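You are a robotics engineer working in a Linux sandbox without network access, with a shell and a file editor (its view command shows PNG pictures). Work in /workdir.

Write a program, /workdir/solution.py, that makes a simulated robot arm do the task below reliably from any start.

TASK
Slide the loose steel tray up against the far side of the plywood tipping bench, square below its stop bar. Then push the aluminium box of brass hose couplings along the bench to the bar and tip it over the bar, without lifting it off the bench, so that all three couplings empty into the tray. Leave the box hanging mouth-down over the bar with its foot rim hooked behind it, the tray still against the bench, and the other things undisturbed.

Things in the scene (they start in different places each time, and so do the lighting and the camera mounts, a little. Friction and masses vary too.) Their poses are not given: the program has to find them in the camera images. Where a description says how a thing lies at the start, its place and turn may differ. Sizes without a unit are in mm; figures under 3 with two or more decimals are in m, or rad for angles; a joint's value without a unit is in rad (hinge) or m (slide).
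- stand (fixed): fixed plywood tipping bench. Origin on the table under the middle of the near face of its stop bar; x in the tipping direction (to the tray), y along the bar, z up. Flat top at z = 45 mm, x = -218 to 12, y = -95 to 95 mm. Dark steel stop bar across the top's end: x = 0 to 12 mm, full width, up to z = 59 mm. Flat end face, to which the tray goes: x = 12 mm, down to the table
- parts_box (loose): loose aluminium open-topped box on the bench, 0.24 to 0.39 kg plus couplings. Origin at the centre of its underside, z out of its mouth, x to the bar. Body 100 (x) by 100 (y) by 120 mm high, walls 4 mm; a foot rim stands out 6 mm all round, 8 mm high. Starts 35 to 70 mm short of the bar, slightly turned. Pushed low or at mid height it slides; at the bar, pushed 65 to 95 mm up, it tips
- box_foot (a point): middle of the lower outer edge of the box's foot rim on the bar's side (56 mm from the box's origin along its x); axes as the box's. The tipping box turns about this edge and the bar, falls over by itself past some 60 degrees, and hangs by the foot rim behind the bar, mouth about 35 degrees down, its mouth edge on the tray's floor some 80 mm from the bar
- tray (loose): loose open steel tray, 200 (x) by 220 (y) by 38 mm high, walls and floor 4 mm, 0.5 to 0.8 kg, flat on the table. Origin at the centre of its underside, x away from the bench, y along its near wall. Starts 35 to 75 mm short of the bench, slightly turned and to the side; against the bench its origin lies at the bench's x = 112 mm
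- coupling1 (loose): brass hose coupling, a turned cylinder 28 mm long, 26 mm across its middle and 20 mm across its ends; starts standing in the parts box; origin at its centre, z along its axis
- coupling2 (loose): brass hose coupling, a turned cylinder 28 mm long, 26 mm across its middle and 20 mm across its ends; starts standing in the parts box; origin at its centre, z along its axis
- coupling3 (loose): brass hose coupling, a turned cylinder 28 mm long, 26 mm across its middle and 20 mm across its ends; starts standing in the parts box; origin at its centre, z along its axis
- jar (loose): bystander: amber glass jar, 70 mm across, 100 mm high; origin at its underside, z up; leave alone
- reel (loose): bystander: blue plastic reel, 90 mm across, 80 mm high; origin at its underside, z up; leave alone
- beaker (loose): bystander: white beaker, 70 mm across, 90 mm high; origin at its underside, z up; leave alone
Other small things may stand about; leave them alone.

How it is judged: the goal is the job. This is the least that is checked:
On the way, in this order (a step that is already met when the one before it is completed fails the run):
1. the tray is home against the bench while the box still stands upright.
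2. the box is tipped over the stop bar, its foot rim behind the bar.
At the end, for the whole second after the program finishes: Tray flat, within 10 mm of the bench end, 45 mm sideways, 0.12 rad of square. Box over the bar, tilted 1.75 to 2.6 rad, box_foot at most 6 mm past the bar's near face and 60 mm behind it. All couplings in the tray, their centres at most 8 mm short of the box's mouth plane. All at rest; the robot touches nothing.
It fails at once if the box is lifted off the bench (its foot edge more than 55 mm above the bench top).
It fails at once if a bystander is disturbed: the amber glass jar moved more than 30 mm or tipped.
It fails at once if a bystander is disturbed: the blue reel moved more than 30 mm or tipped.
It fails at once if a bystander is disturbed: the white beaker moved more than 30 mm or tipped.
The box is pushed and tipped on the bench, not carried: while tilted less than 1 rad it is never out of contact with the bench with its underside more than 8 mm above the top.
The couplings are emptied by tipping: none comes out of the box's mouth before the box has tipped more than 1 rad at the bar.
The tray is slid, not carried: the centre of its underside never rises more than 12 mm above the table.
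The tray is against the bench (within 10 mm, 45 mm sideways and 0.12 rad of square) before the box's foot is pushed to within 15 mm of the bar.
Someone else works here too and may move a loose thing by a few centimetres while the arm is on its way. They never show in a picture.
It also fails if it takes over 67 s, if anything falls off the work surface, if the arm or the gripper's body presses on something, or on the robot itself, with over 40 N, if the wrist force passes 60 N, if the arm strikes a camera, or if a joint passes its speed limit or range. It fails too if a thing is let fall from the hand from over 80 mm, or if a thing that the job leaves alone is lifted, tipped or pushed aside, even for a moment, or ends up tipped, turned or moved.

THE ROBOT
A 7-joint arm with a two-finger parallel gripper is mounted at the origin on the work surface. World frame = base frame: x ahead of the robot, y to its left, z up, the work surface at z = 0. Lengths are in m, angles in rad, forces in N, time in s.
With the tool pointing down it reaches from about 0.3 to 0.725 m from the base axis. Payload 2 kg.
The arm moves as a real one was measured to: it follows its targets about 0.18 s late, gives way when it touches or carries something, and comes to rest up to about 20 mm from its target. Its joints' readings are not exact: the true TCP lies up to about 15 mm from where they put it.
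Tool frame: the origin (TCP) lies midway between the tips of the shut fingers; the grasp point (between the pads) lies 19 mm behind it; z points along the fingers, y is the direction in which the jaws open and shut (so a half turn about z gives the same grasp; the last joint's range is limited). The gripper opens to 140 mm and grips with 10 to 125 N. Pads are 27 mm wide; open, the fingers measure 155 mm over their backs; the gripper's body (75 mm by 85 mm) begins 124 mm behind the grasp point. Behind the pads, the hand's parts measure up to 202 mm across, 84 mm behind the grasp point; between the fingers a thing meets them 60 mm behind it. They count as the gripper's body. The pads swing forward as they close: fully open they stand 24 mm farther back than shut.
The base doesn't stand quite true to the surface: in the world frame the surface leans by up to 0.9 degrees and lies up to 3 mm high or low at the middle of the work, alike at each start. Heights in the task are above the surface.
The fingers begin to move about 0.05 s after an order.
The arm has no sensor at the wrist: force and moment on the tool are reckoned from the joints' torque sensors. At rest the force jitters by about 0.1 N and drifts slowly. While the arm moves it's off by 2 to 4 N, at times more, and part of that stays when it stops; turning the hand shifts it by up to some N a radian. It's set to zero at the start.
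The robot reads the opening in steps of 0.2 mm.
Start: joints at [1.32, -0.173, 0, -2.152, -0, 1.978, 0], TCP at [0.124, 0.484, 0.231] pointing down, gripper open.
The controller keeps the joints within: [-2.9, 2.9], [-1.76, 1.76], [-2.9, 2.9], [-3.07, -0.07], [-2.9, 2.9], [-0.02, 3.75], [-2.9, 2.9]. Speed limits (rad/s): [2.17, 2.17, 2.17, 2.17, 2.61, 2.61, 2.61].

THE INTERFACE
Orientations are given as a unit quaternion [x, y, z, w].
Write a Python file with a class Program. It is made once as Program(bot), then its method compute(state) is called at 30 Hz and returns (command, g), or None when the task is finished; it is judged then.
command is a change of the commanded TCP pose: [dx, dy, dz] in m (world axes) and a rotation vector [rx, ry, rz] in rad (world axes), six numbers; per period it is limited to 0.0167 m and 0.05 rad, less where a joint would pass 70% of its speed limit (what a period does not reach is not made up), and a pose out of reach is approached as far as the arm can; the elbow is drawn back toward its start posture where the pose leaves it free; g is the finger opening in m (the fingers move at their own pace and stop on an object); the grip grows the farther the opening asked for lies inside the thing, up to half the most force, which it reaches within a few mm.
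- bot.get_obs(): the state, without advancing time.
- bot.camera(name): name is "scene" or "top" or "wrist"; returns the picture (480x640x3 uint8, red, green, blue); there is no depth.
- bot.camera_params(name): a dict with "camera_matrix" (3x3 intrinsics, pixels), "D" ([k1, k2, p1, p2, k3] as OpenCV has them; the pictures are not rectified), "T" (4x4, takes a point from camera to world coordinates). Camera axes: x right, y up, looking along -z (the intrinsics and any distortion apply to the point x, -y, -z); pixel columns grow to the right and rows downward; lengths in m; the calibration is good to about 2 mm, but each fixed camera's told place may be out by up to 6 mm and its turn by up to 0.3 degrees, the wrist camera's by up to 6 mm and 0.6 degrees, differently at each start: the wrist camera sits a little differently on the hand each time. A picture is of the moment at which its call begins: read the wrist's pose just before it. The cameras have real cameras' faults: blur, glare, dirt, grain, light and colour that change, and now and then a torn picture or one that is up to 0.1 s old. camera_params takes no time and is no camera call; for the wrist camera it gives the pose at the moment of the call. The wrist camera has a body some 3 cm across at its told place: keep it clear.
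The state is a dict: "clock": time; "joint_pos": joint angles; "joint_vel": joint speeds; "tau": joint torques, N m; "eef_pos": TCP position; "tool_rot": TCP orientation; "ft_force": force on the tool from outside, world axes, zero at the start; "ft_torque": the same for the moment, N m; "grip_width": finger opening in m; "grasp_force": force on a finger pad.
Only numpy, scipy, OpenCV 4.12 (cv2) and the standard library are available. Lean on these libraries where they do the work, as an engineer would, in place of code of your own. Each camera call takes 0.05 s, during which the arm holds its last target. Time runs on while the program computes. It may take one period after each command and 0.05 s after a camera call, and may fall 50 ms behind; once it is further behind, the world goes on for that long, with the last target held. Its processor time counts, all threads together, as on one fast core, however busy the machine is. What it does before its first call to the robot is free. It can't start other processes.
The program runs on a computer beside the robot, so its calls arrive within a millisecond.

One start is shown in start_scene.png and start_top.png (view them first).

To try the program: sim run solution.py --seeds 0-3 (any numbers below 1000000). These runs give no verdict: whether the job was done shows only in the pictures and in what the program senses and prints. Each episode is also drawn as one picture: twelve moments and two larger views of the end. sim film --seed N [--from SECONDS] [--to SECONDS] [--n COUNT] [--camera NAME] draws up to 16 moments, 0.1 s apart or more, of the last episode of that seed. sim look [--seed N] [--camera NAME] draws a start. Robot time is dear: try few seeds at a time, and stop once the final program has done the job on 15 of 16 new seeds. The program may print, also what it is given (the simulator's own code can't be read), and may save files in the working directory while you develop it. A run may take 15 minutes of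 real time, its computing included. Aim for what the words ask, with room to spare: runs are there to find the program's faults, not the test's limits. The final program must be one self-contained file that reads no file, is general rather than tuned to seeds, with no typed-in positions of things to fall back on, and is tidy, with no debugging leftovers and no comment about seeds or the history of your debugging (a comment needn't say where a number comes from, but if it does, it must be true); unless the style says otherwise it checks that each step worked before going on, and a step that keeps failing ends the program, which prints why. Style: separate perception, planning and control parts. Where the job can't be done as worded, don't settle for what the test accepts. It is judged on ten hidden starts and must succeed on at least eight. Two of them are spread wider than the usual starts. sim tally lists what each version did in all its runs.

View /workdir/start_scene.png

View /workdir/start_top.png

```bash
cd /workdir; ls -la; sim --help; sim run --help; sim look --help; sim film --help; nproc; python3 -c "import matplotlib; print(matplotlib.__version__)"
```

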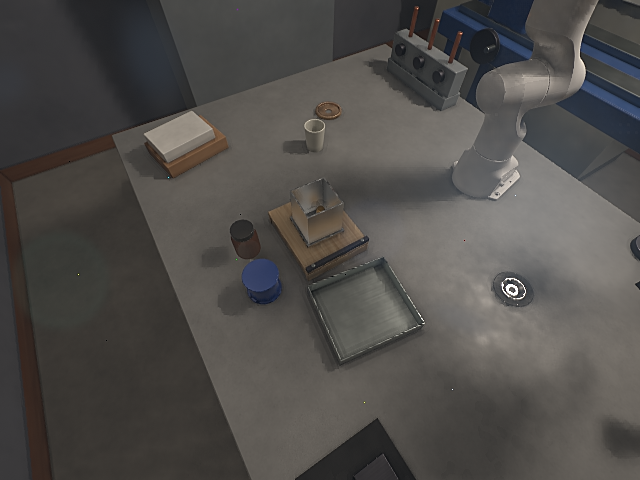

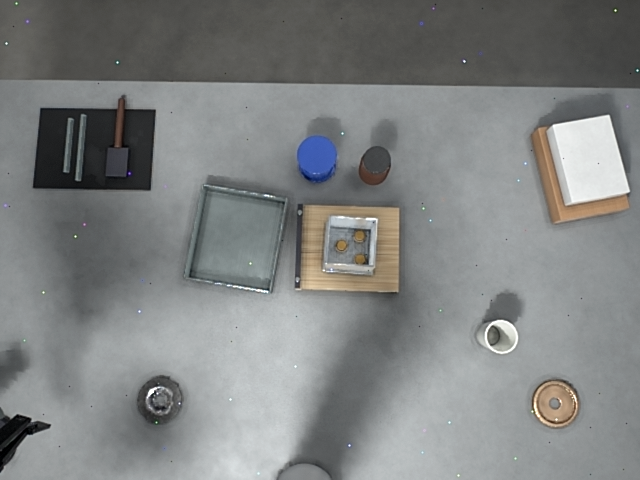

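```text
total 652
drwxr-xr-x  3 agent agent   4096 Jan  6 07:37 .
drwxr-xr-x 23 root  root    4096 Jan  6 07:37 ..
drwxr-xr-x  2 agent agent   4096 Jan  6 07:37 pics
-rw-r--r--  1 agent agent 300456 Jan  1  1970 start_scene.png
-rw-r--r--  1 agent agent 349088 Jan  1  1970 start_top.png
usage: sim [-h] {run,look,film,tally} ...

positional arguments:
  {run,look,film,tally}

options:
  -h, --help            show this help message and exit
usage: sim run [-h] [--seeds SEEDS] [--film] program

positional arguments:
  program

options:
  -h, --help     show this help message and exit
  --seeds SEEDS
  --film
usage: sim look [-h] [--seed SEED] [--camera CAMERA]

options:
  -h, --help       show this help message and exit
  --seed SEED
  --camera CAMERA
usage: sim film [-h] [--seed SEED] [--from START] [--to STOP] [--n N]
                [--camera CAMERA]

options:
  -h, --help       show this help message and exit
  --seed SEED
  --from START
  --to STOP
  --n N
  --camera CAMERA
4
Traceback (most recent call last):
  File "<string>", line 1, in <module>
    import matplotlib; print(matplotlib.__version__)
    ^^^^^^^^^^^^^^^^^
ModuleNotFoundError: No module named 'matplotlib'
```

```bash
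cd /workdir; for s in 0 1 2 3 4 5 6 7; do sim look --seed $s --camera top; done; sim look --seed 0 --camera wrist; ls pics; python3 -c "import cv2,scipy,numpy;print(cv2.__version__,scipy.__version__,numpy.__version__)"; sim tally
```

```text
picture: /workdir/pics/look_1.png
picture: /workdir/pics/look_2.png
picture: /workdir/pics/look_3.png
picture: /workdir/pics/look_4.png
picture: /workdir/pics/look_5.png
picture: /workdir/pics/look_6.png
picture: /workdir/pics/look_7.png
picture: /workdir/pics/look_8.png
picture: /workdir/pics/look_9.png
look_1.png
look_2.png
look_3.png
look_4.png
look_5.png
look_6.png
look_7.png
look_8.png
look_9.png
4.12.0 1.16.1 2.3.5
no runs yet
```

```bash
cd /workdir; python3 -c "
import cv2,numpy as np
im=[cv2.imread(f'pics/look_{i}.png') for i in range(1,10)]
print([i.shape for i in im])
cv2.imwrite('m.png',np.vstack([np.hstack(im[i*3:i*3+3]) for i in range(3)]))"
```

View /workdir/m.png

```text
[(480, 640, 3), (480, 640, 3), (480, 640, 3), (480, 640, 3), (480, 640, 3), (480, 640, 3), (480, 640, 3), (480, 640, 3), (480, 640, 3)]
```

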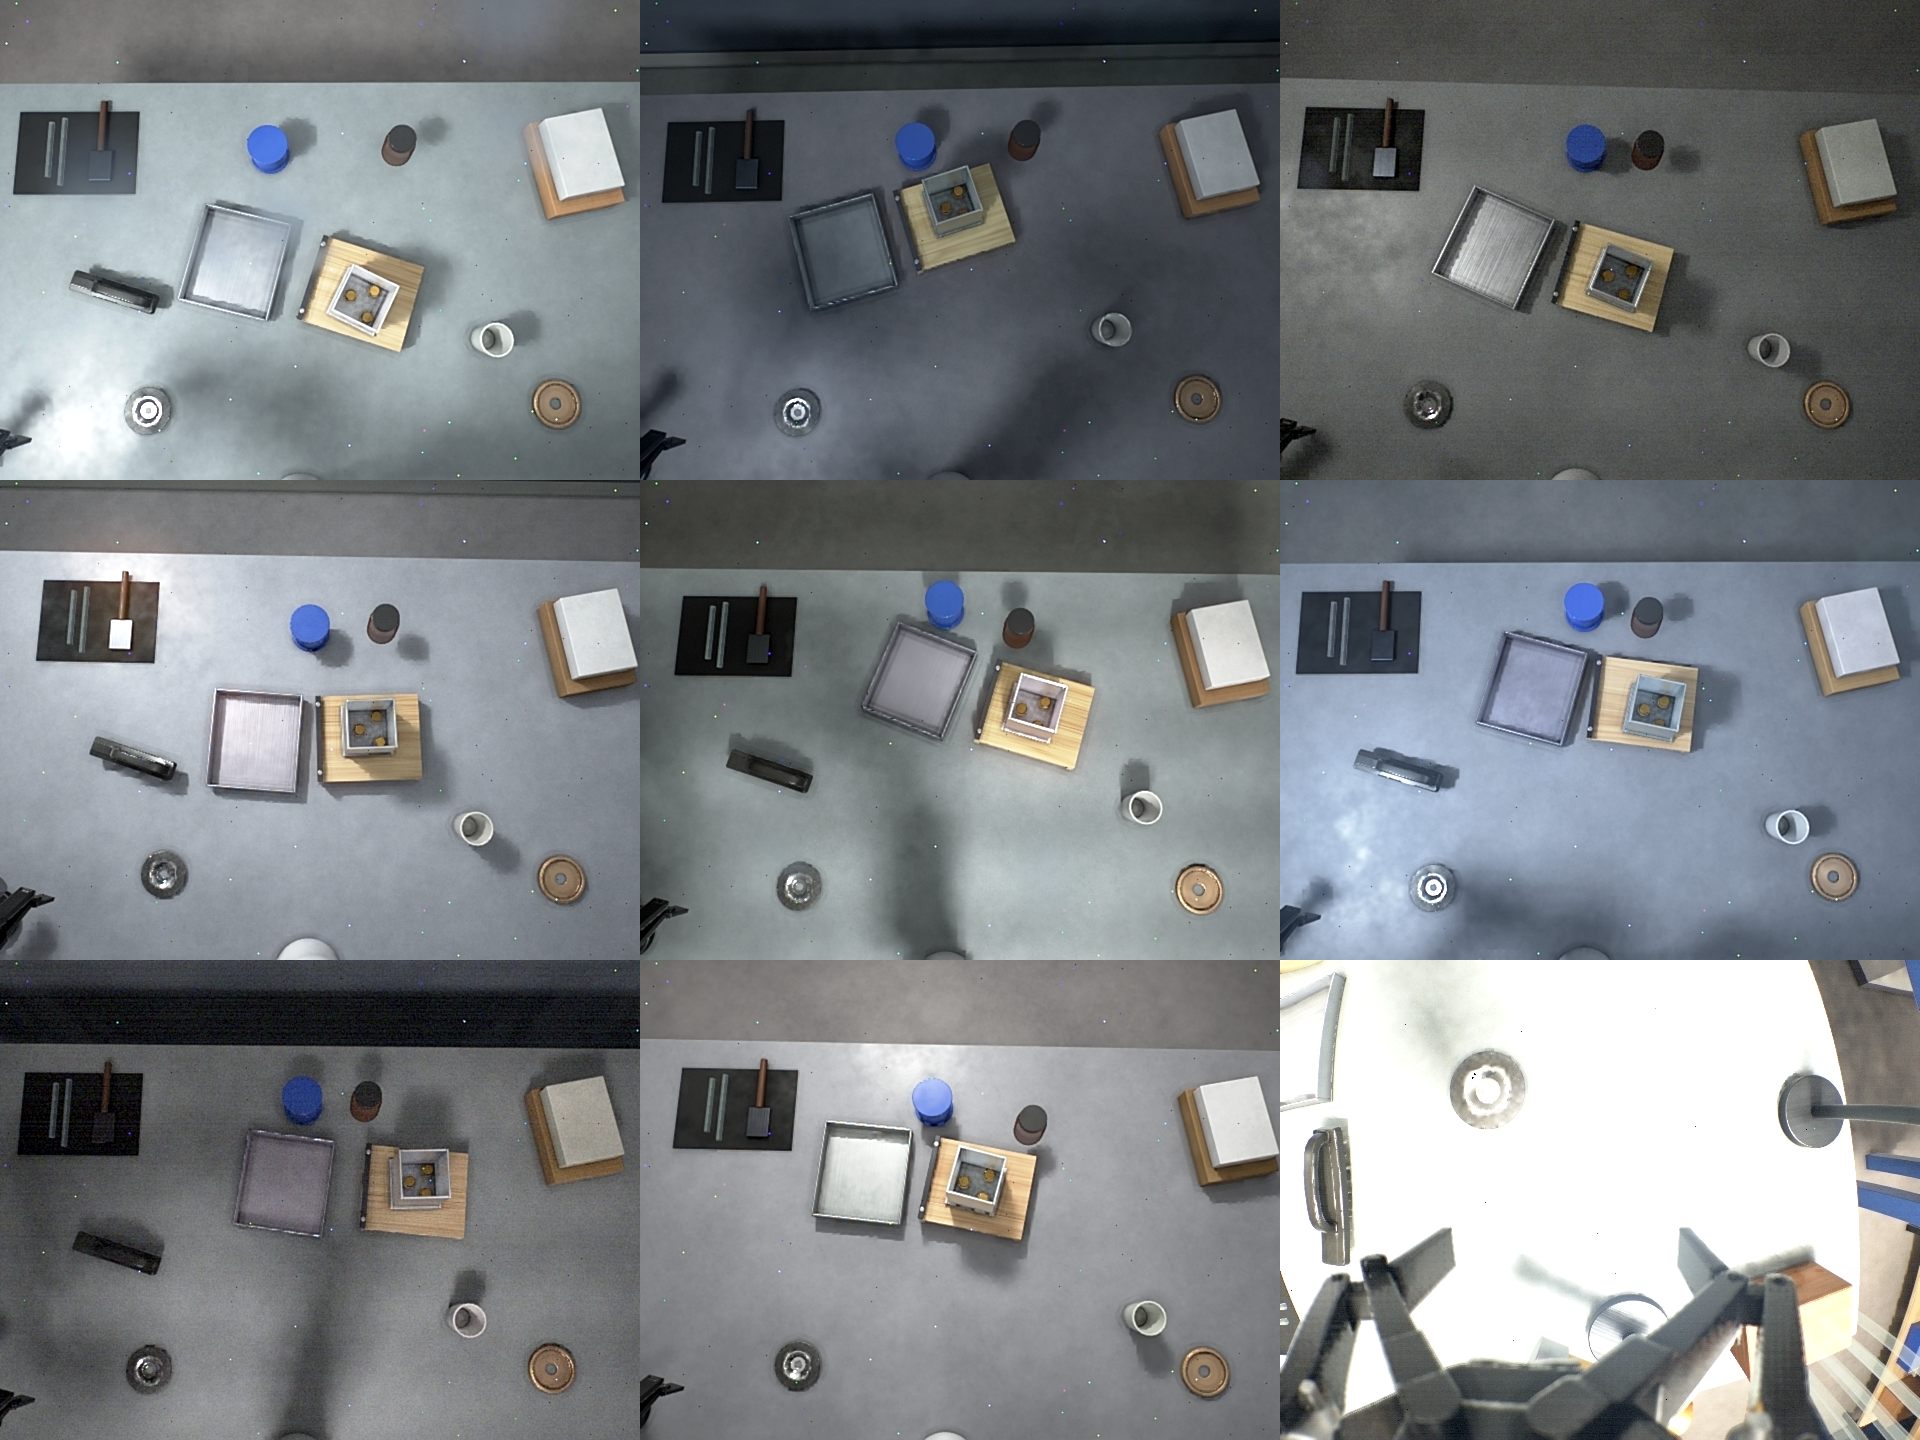

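```bash
cd /workdir; mkdir -p data; cat > cap.py <<'E'
import numpy as np, pickle, time, os
class Program:
    def __init__(s,bot):
        s.bot=bot
    def compute(s,st):
        b=s.bot; d={'st':st}
        for c in ('top','scene','wrist'):
            d[c]=[b.camera(c) for _ in range(3)]; d[c+'_p']=b.camera_params(c)
        n=len(os.listdir('/workdir/data'))
        fn='/workdir/data/c%d.pkl'%time.time_ns()
        pickle.dump(d,open(fn,'wb')); print(fn)
        np.set_printoptions(precision=4,suppress=True)
        if n<2: print({k:v for k,v in d.items() if k.endswith('_p') or k=='st'})
        return None
E
time sim run cap.py --seeds 0-1; ls data pics
```

```text
seed 0: ran (1.75 s)
  peaks (forces smoothed over 0.04 s; joint_speed as a share of its limit): {'wrist_N': 0.04, 'joint_speed': 0.0}
  printed:
    /workdir/data/c1799221100392096673.pkl
    {'st': {'clock': 0.0, 'joint_pos': array([ 1.32  , -0.1718,  0.    , -2.1535, -0.    ,  1.9785,  0.    ]), 'joint_vel': array([-0.001 , -0.0006, -0.0012, -0.0001,  0.0004,  0.0009,  0.0002]), 'tau': array([  0.0848, -26.1763,  -0.0224,  24.1856,   0.6514,   2.6189,
             0.0407]), 'eef_pos': array([0.1239, 0.4835, 0.2296]), 'tool_rot': array([ 0.79  ,  0.6131, -0.0013,  0.001 ]), 'ft_force': array([0., 0., 0.]), 'ft_torque': array([-0.0043, -0.0028, -0.0065]), 'grasp_force': 0.0, 'grip_width': 0.139957}, 'top_p': {'camera_matrix': array([[535.39,   0.  , 319.5 ],
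           [  0.  , 535.39, 239.5 ],
           [  0.  ,   0.  ,   1.  ]]), 'D': array([0., 0., 0., 0., 0.]), 'T': array([[-0.0073,  0.9862, -0.1654,  0.3756],
           [-1.    , -0.0075, -0.0007, -0.0439],
           [-0.002 ,  0.1654,  0.9862,  1.2042],
           [ 0.    ,  0.    ,  0.    ,  1.    ]])}, 'scene_p': {'camera_matrix': array([[329.5111,   0.    , 319.5   ],
           [  0.    , 329.5111, 239.5   ],
           [  0.    ,   0.    ,   1.    ]]), 'D': array([-0.0091,  0.0116,  0.    ,  0.    ,  0.    ]), 'T': array([[-0.8668, -0.4202,  0.2685,  0.7932],
           [ 0.4987, -0.7354,  0.4588,  0.3866],
           [ 0.0047,  0.5316,  0.847 ,  0.8261],
           [ 0.    ,  0.    ,  0.    ,  1.    ]])}, 'wrist_p': {'camera_matrix': array([[341.93,   0.  , 319.5 ],
           [  0.  , 342.86, 239.5 ],
           [  0.  ,   0.  ,   1.  ]]), 'D': array([-0.1858,  0.02  ,  0.    ,  0.    ,  0.    ]), 'T': array([[-0.9686, -0.2435, -0.05  ,  0.0859],
           [ 0.2486, -0.9488, -0.1948,  0.4243],
           [-0.    , -0.2011,  0.9796,  0.4532],
           [ 0.    ,  0.    ,  0.    ,  1.    ]])}}
seed 1: ran (1.75 s)
  peaks (forces smoothed over 0.04 s; joint_speed as a share of its limit): {'wrist_N': 0.04, 'joint_speed': 0.0}
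  printed:
    /workdir/data/c1799221099989494732.pkl
    {'st': {'clock': 0.0, 'joint_pos': array([ 1.32  , -0.1718,  0.    , -2.1535,  0.    ,  1.9785, -0.    ]), 'joint_vel': array([-0.0008, -0.0001,  0.001 ,  0.0009,  0.0005,  0.    ,  0.0005]), 'tau': array([  0.0889, -26.146 ,  -0.0078,  24.2218,   0.6785,   2.6306,
             0.0403]), 'eef_pos': array([0.1239, 0.4835, 0.2296]), 'tool_rot': array([ 0.79  ,  0.6131, -0.0013,  0.001 ]), 'ft_force': array([0., 0., 0.]), 'ft_torque': array([ 0.0064, -0.0146,  0.0043]), 'grasp_force': 0.0, 'grip_width': 0.139957}, 'top_p': {'camera_matrix': array([[535.39,   0.  , 319.5 ],
           [  0.  , 535.39, 239.5 ],
           [  0.  ,   0.  ,   1.  ]]), 'D': array([0., 0., 0., 0., 0.]), 'T': array([[-0.0199,  0.9846, -0.1739,  0.358 ],
           [-0.9998, -0.021 , -0.0044, -0.0334],
           [-0.008 ,  0.1738,  0.9848,  1.2252],
           [ 0.    ,  0.    ,  0.    ,  1.    ]])}, 'scene_p': {'camera_matrix': array([[329.5111,   0.    , 319.5   ],
           [  0.    , 329.5111, 239.5   ],
           [  0.    ,   0.    ,   1.    ]]), 'D': array([-0.0091,  0.0116,  0.    ,  0.    ,  0.    ]), 'T': array([[-0.8461, -0.4524,  0.282 ,  0.7962],
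           [ 0.533 , -0.7196,  0.445 ,  0.3653],
           [ 0.0016,  0.5268,  0.85  ,  0.7876],
           [ 0.    ,  0.    ,  0.    ,  1.    ]])}, 'wrist_p': {'camera_matrix': array([[341.93,   0.  , 319.5 ],
           [  0.  , 342.86, 239.5 ],
           [  0.  ,   0.  ,   1.  ]]), 'D': array([-0.1858,  0.02  ,  0.    ,  0.    ,  0.    ]), 'T': array([[-0.9686, -0.2435, -0.05  ,  0.0859],
           [ 0.2486, -0.9488, -0.1948,  0.4243],
           [-0.    , -0.2011,  0.9796,  0.4532],
           [ 0.    ,  0.    ,  0.    ,  1.    ]])}}
2 run
data:
c1799221099989494732.pkl
c1799221100392096673.pkl

pics:
look_1.png
look_2.png
look_3.png
look_4.png
look_5.png
look_6.png
look_7.png
look_8.png
look_9.png

real	0m6.814s
user	0m0.030s
sys	0m0.004s
```

```bash
cd /workdir; mv data/c1799221100392096673.pkl data/s0.pkl; mv data/c1799221099989494732.pkl data/s1.pkl
sim run cap.py --seeds 2-23 > cap.log; python3 - <<'E'
import re,os
t=open('/workdir/cap.log').read()
for s,f in re.findall(r'seed (\d+):.*?(/workdir/data/c\d+\.pkl)',t,re.S): os.rename(f,f'/workdir/data/s{s}.pkl')
import pickle,cv2,numpy as np
for cam in('top','scene'):
  im=[pickle.load(open(f'/workdir/data/s{i}.pkl','rb'))[cam][0][...,::-1] for i in range(8,24)]
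  if cam=='top': im=[i[80:400,60:540] for i in im]
  else: im=[i[110:430,130:610] for i in im]
  cv2.imwrite(f'/workdir/m_{cam}.png',np.vstack([np.hstack(im[i*4:i*4+4]) for i in range(4)]))
E
tail -3 cap.log; ls data
```

View /workdir/m_top.png

View /workdir/m_scene.png

```text
  printed:
    /workdir/data/c1799221167231281629.pkl
22 run
s0.pkl
s1.pkl
s10.pkl
s11.pkl
s12.pkl
s13.pkl
s14.pkl
s15.pkl
s16.pkl
s17.pkl
s18.pkl
s19.pkl
s2.pkl
s20.pkl
s21.pkl
s22.pkl
s23.pkl
s3.pkl
s4.pkl
s5.pkl
s6.pkl
s7.pkl
s8.pkl
s9.pkl
```

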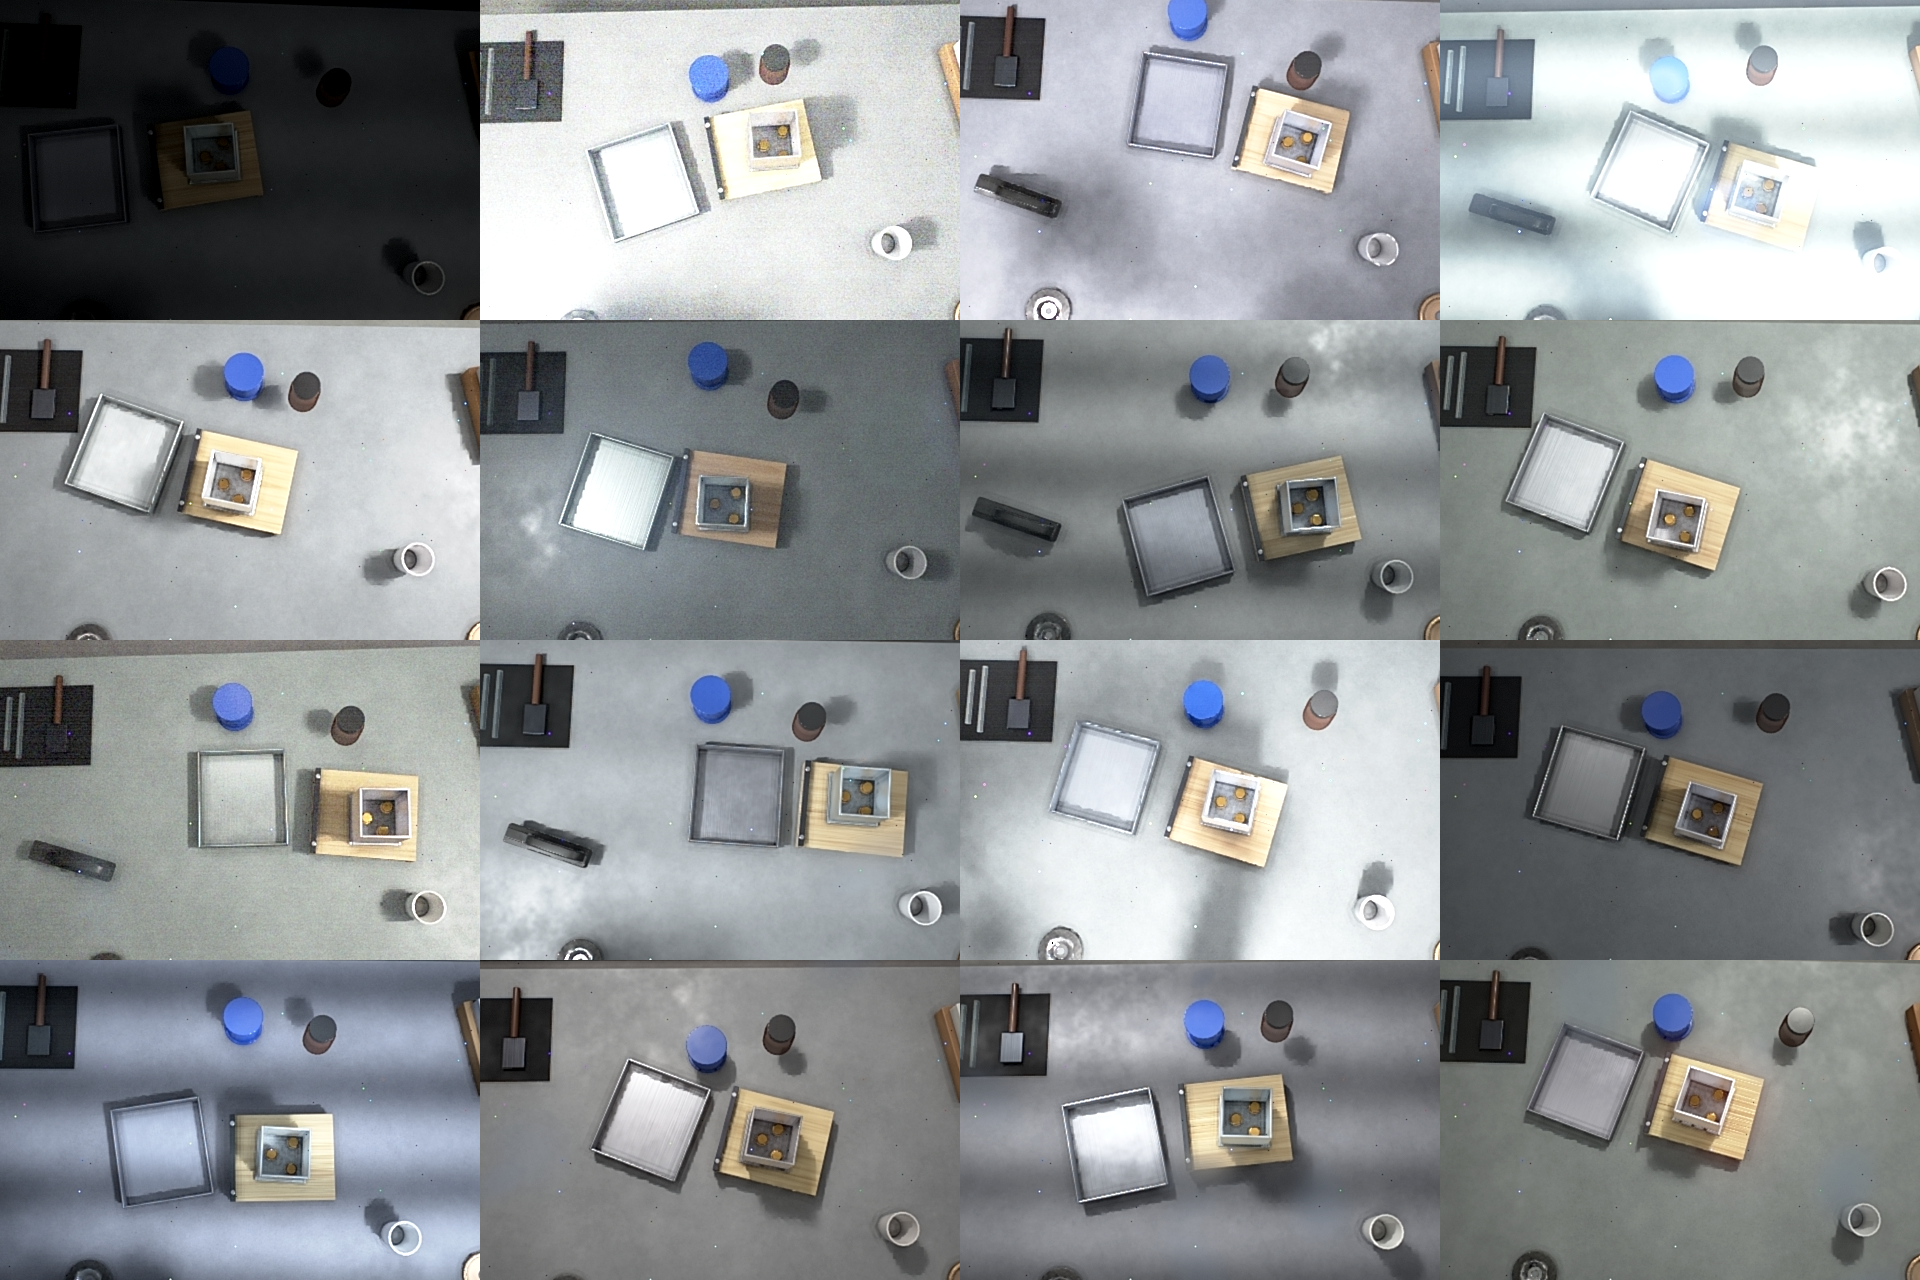

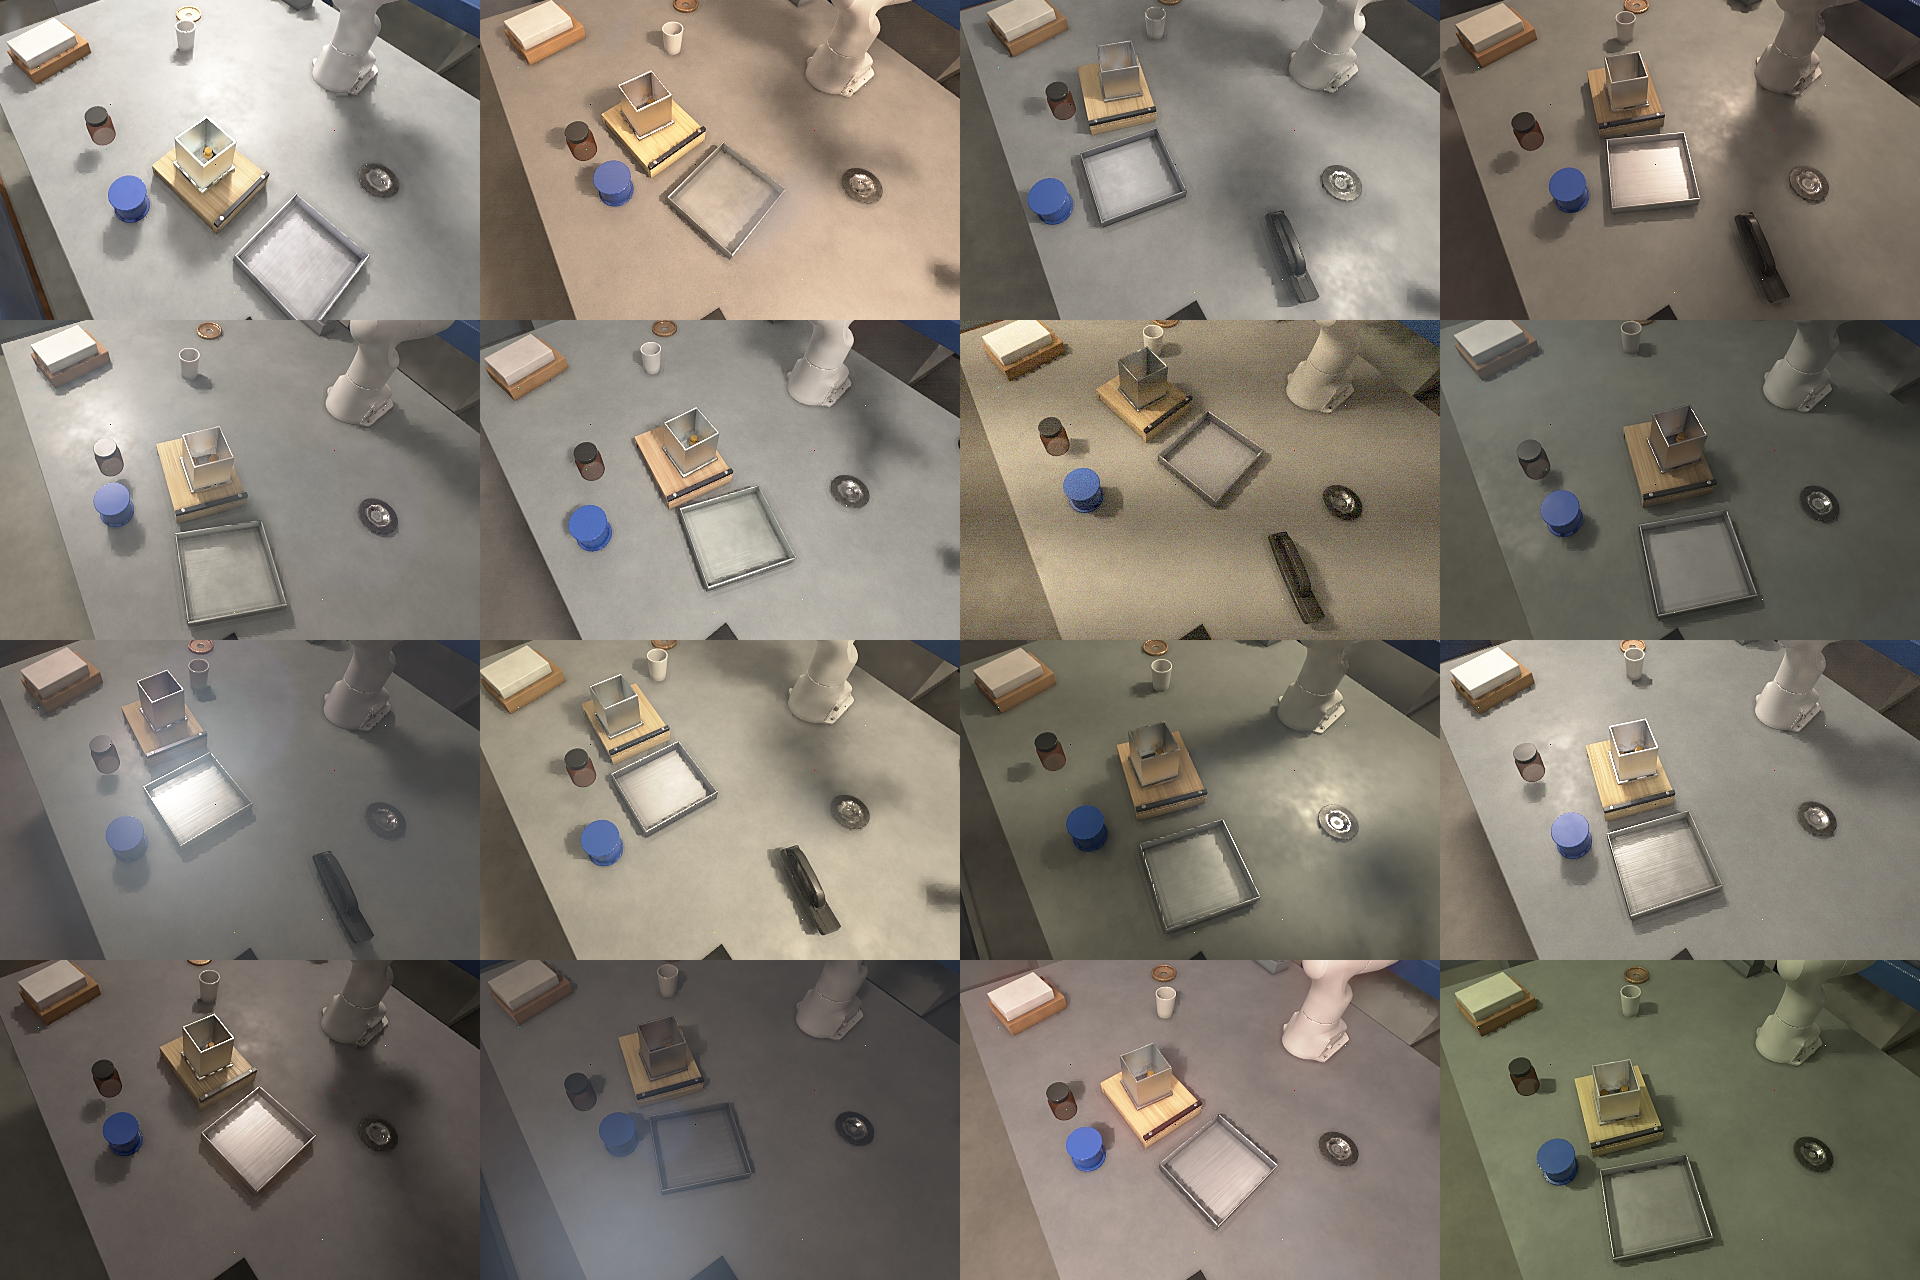

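```bash
cd /workdir; python3 - <<'E'
import pickle,cv2,numpy as np
L=lambda i:pickle.load(open(f'/workdir/data/s{i}.pkl','rb'))
for i in range(24):
    d=L(i); print(i,[[int(f.mean()) for f in d[c]] for c in('top','scene','wrist')])
rows=[]
for i,(u,v),(a,b) in((3,(190,160),(200,160)),(11,(190,160),(200,140))):
    d=L(i); t=np.mean(d['top'],0).astype('u1')[v:v+190,u:u+250]; s=np.mean(d['scene'],0).astype('u1')[b:b+190,a:a+250]
    rows.append(cv2.resize(np.hstack([t,s]),None,fx=3.6,fy=3.6,interpolation=cv2.INTER_CUBIC))
cv2.imwrite('m.png',np.vstack(rows)[...,::-1])
im=[L(i)['wrist'][0][::2,::2,::-1] for i in range(24)]
cv2.imwrite('m2.png',np.vstack([np.hstack(im[i*6:i*6+6]) for i in range(4)]))
E
```

View /workdir/m.png

View /workdir/m2.png

```text
0 [[153, 147, 152], [135, 135, 132], [201, 201, 201]]
1 [[72, 74, 74], [111, 112, 112], [135, 135, 135]]
2 [[85, 84, 81], [115, 115, 115], [162, 162, 162]]
3 [[147, 146, 146], [118, 118, 118], [139, 139, 139]]
4 [[121, 117, 117], [103, 102, 103], [149, 149, 149]]
5 [[137, 132, 132], [109, 110, 109], [131, 131, 131]]
6 [[90, 90, 90], [126, 126, 126], [154, 155, 153]]
7 [[141, 142, 133], [73, 75, 75], [160, 158, 161]]
8 [[17, 17, 19], [137, 137, 137], [166, 166, 166]]
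9 [[201, 200, 198], [129, 129, 129], [148, 148, 148]]
10 [[166, 165, 167], [111, 114, 113], [150, 150, 150]]
11 [[210, 208, 205], [85, 86, 86], [148, 149, 149]]
12 [[168, 171, 164], [120, 120, 118], [139, 138, 141]]
13 [[100, 100, 100], [121, 123, 122], [149, 149, 148]]
14 [[109, 108, 106], [103, 109, 105], [162, 162, 162]]
15 [[141, 141, 144], [78, 76, 77], [165, 165, 165]]
16 [[150, 150, 147], [92, 91, 92], [157, 157, 156]]
17 [[140, 140, 144], [125, 126, 122], [131, 130, 131]]
18 [[181, 181, 185], [85, 87, 87], [141, 140, 141]]
19 [[84, 85, 88], [117, 117, 117], [138, 139, 138]]
20 [[126, 131, 127], [67, 65, 63], [145, 145, 145]]
21 [[102, 102, 102], [72, 72, 71], [138, 138, 138]]
22 [[118, 116, 119], [124, 124, 124], [142, 142, 143]]
23 [[112, 108, 113], [79, 83, 79], [199, 199, 199]]
```

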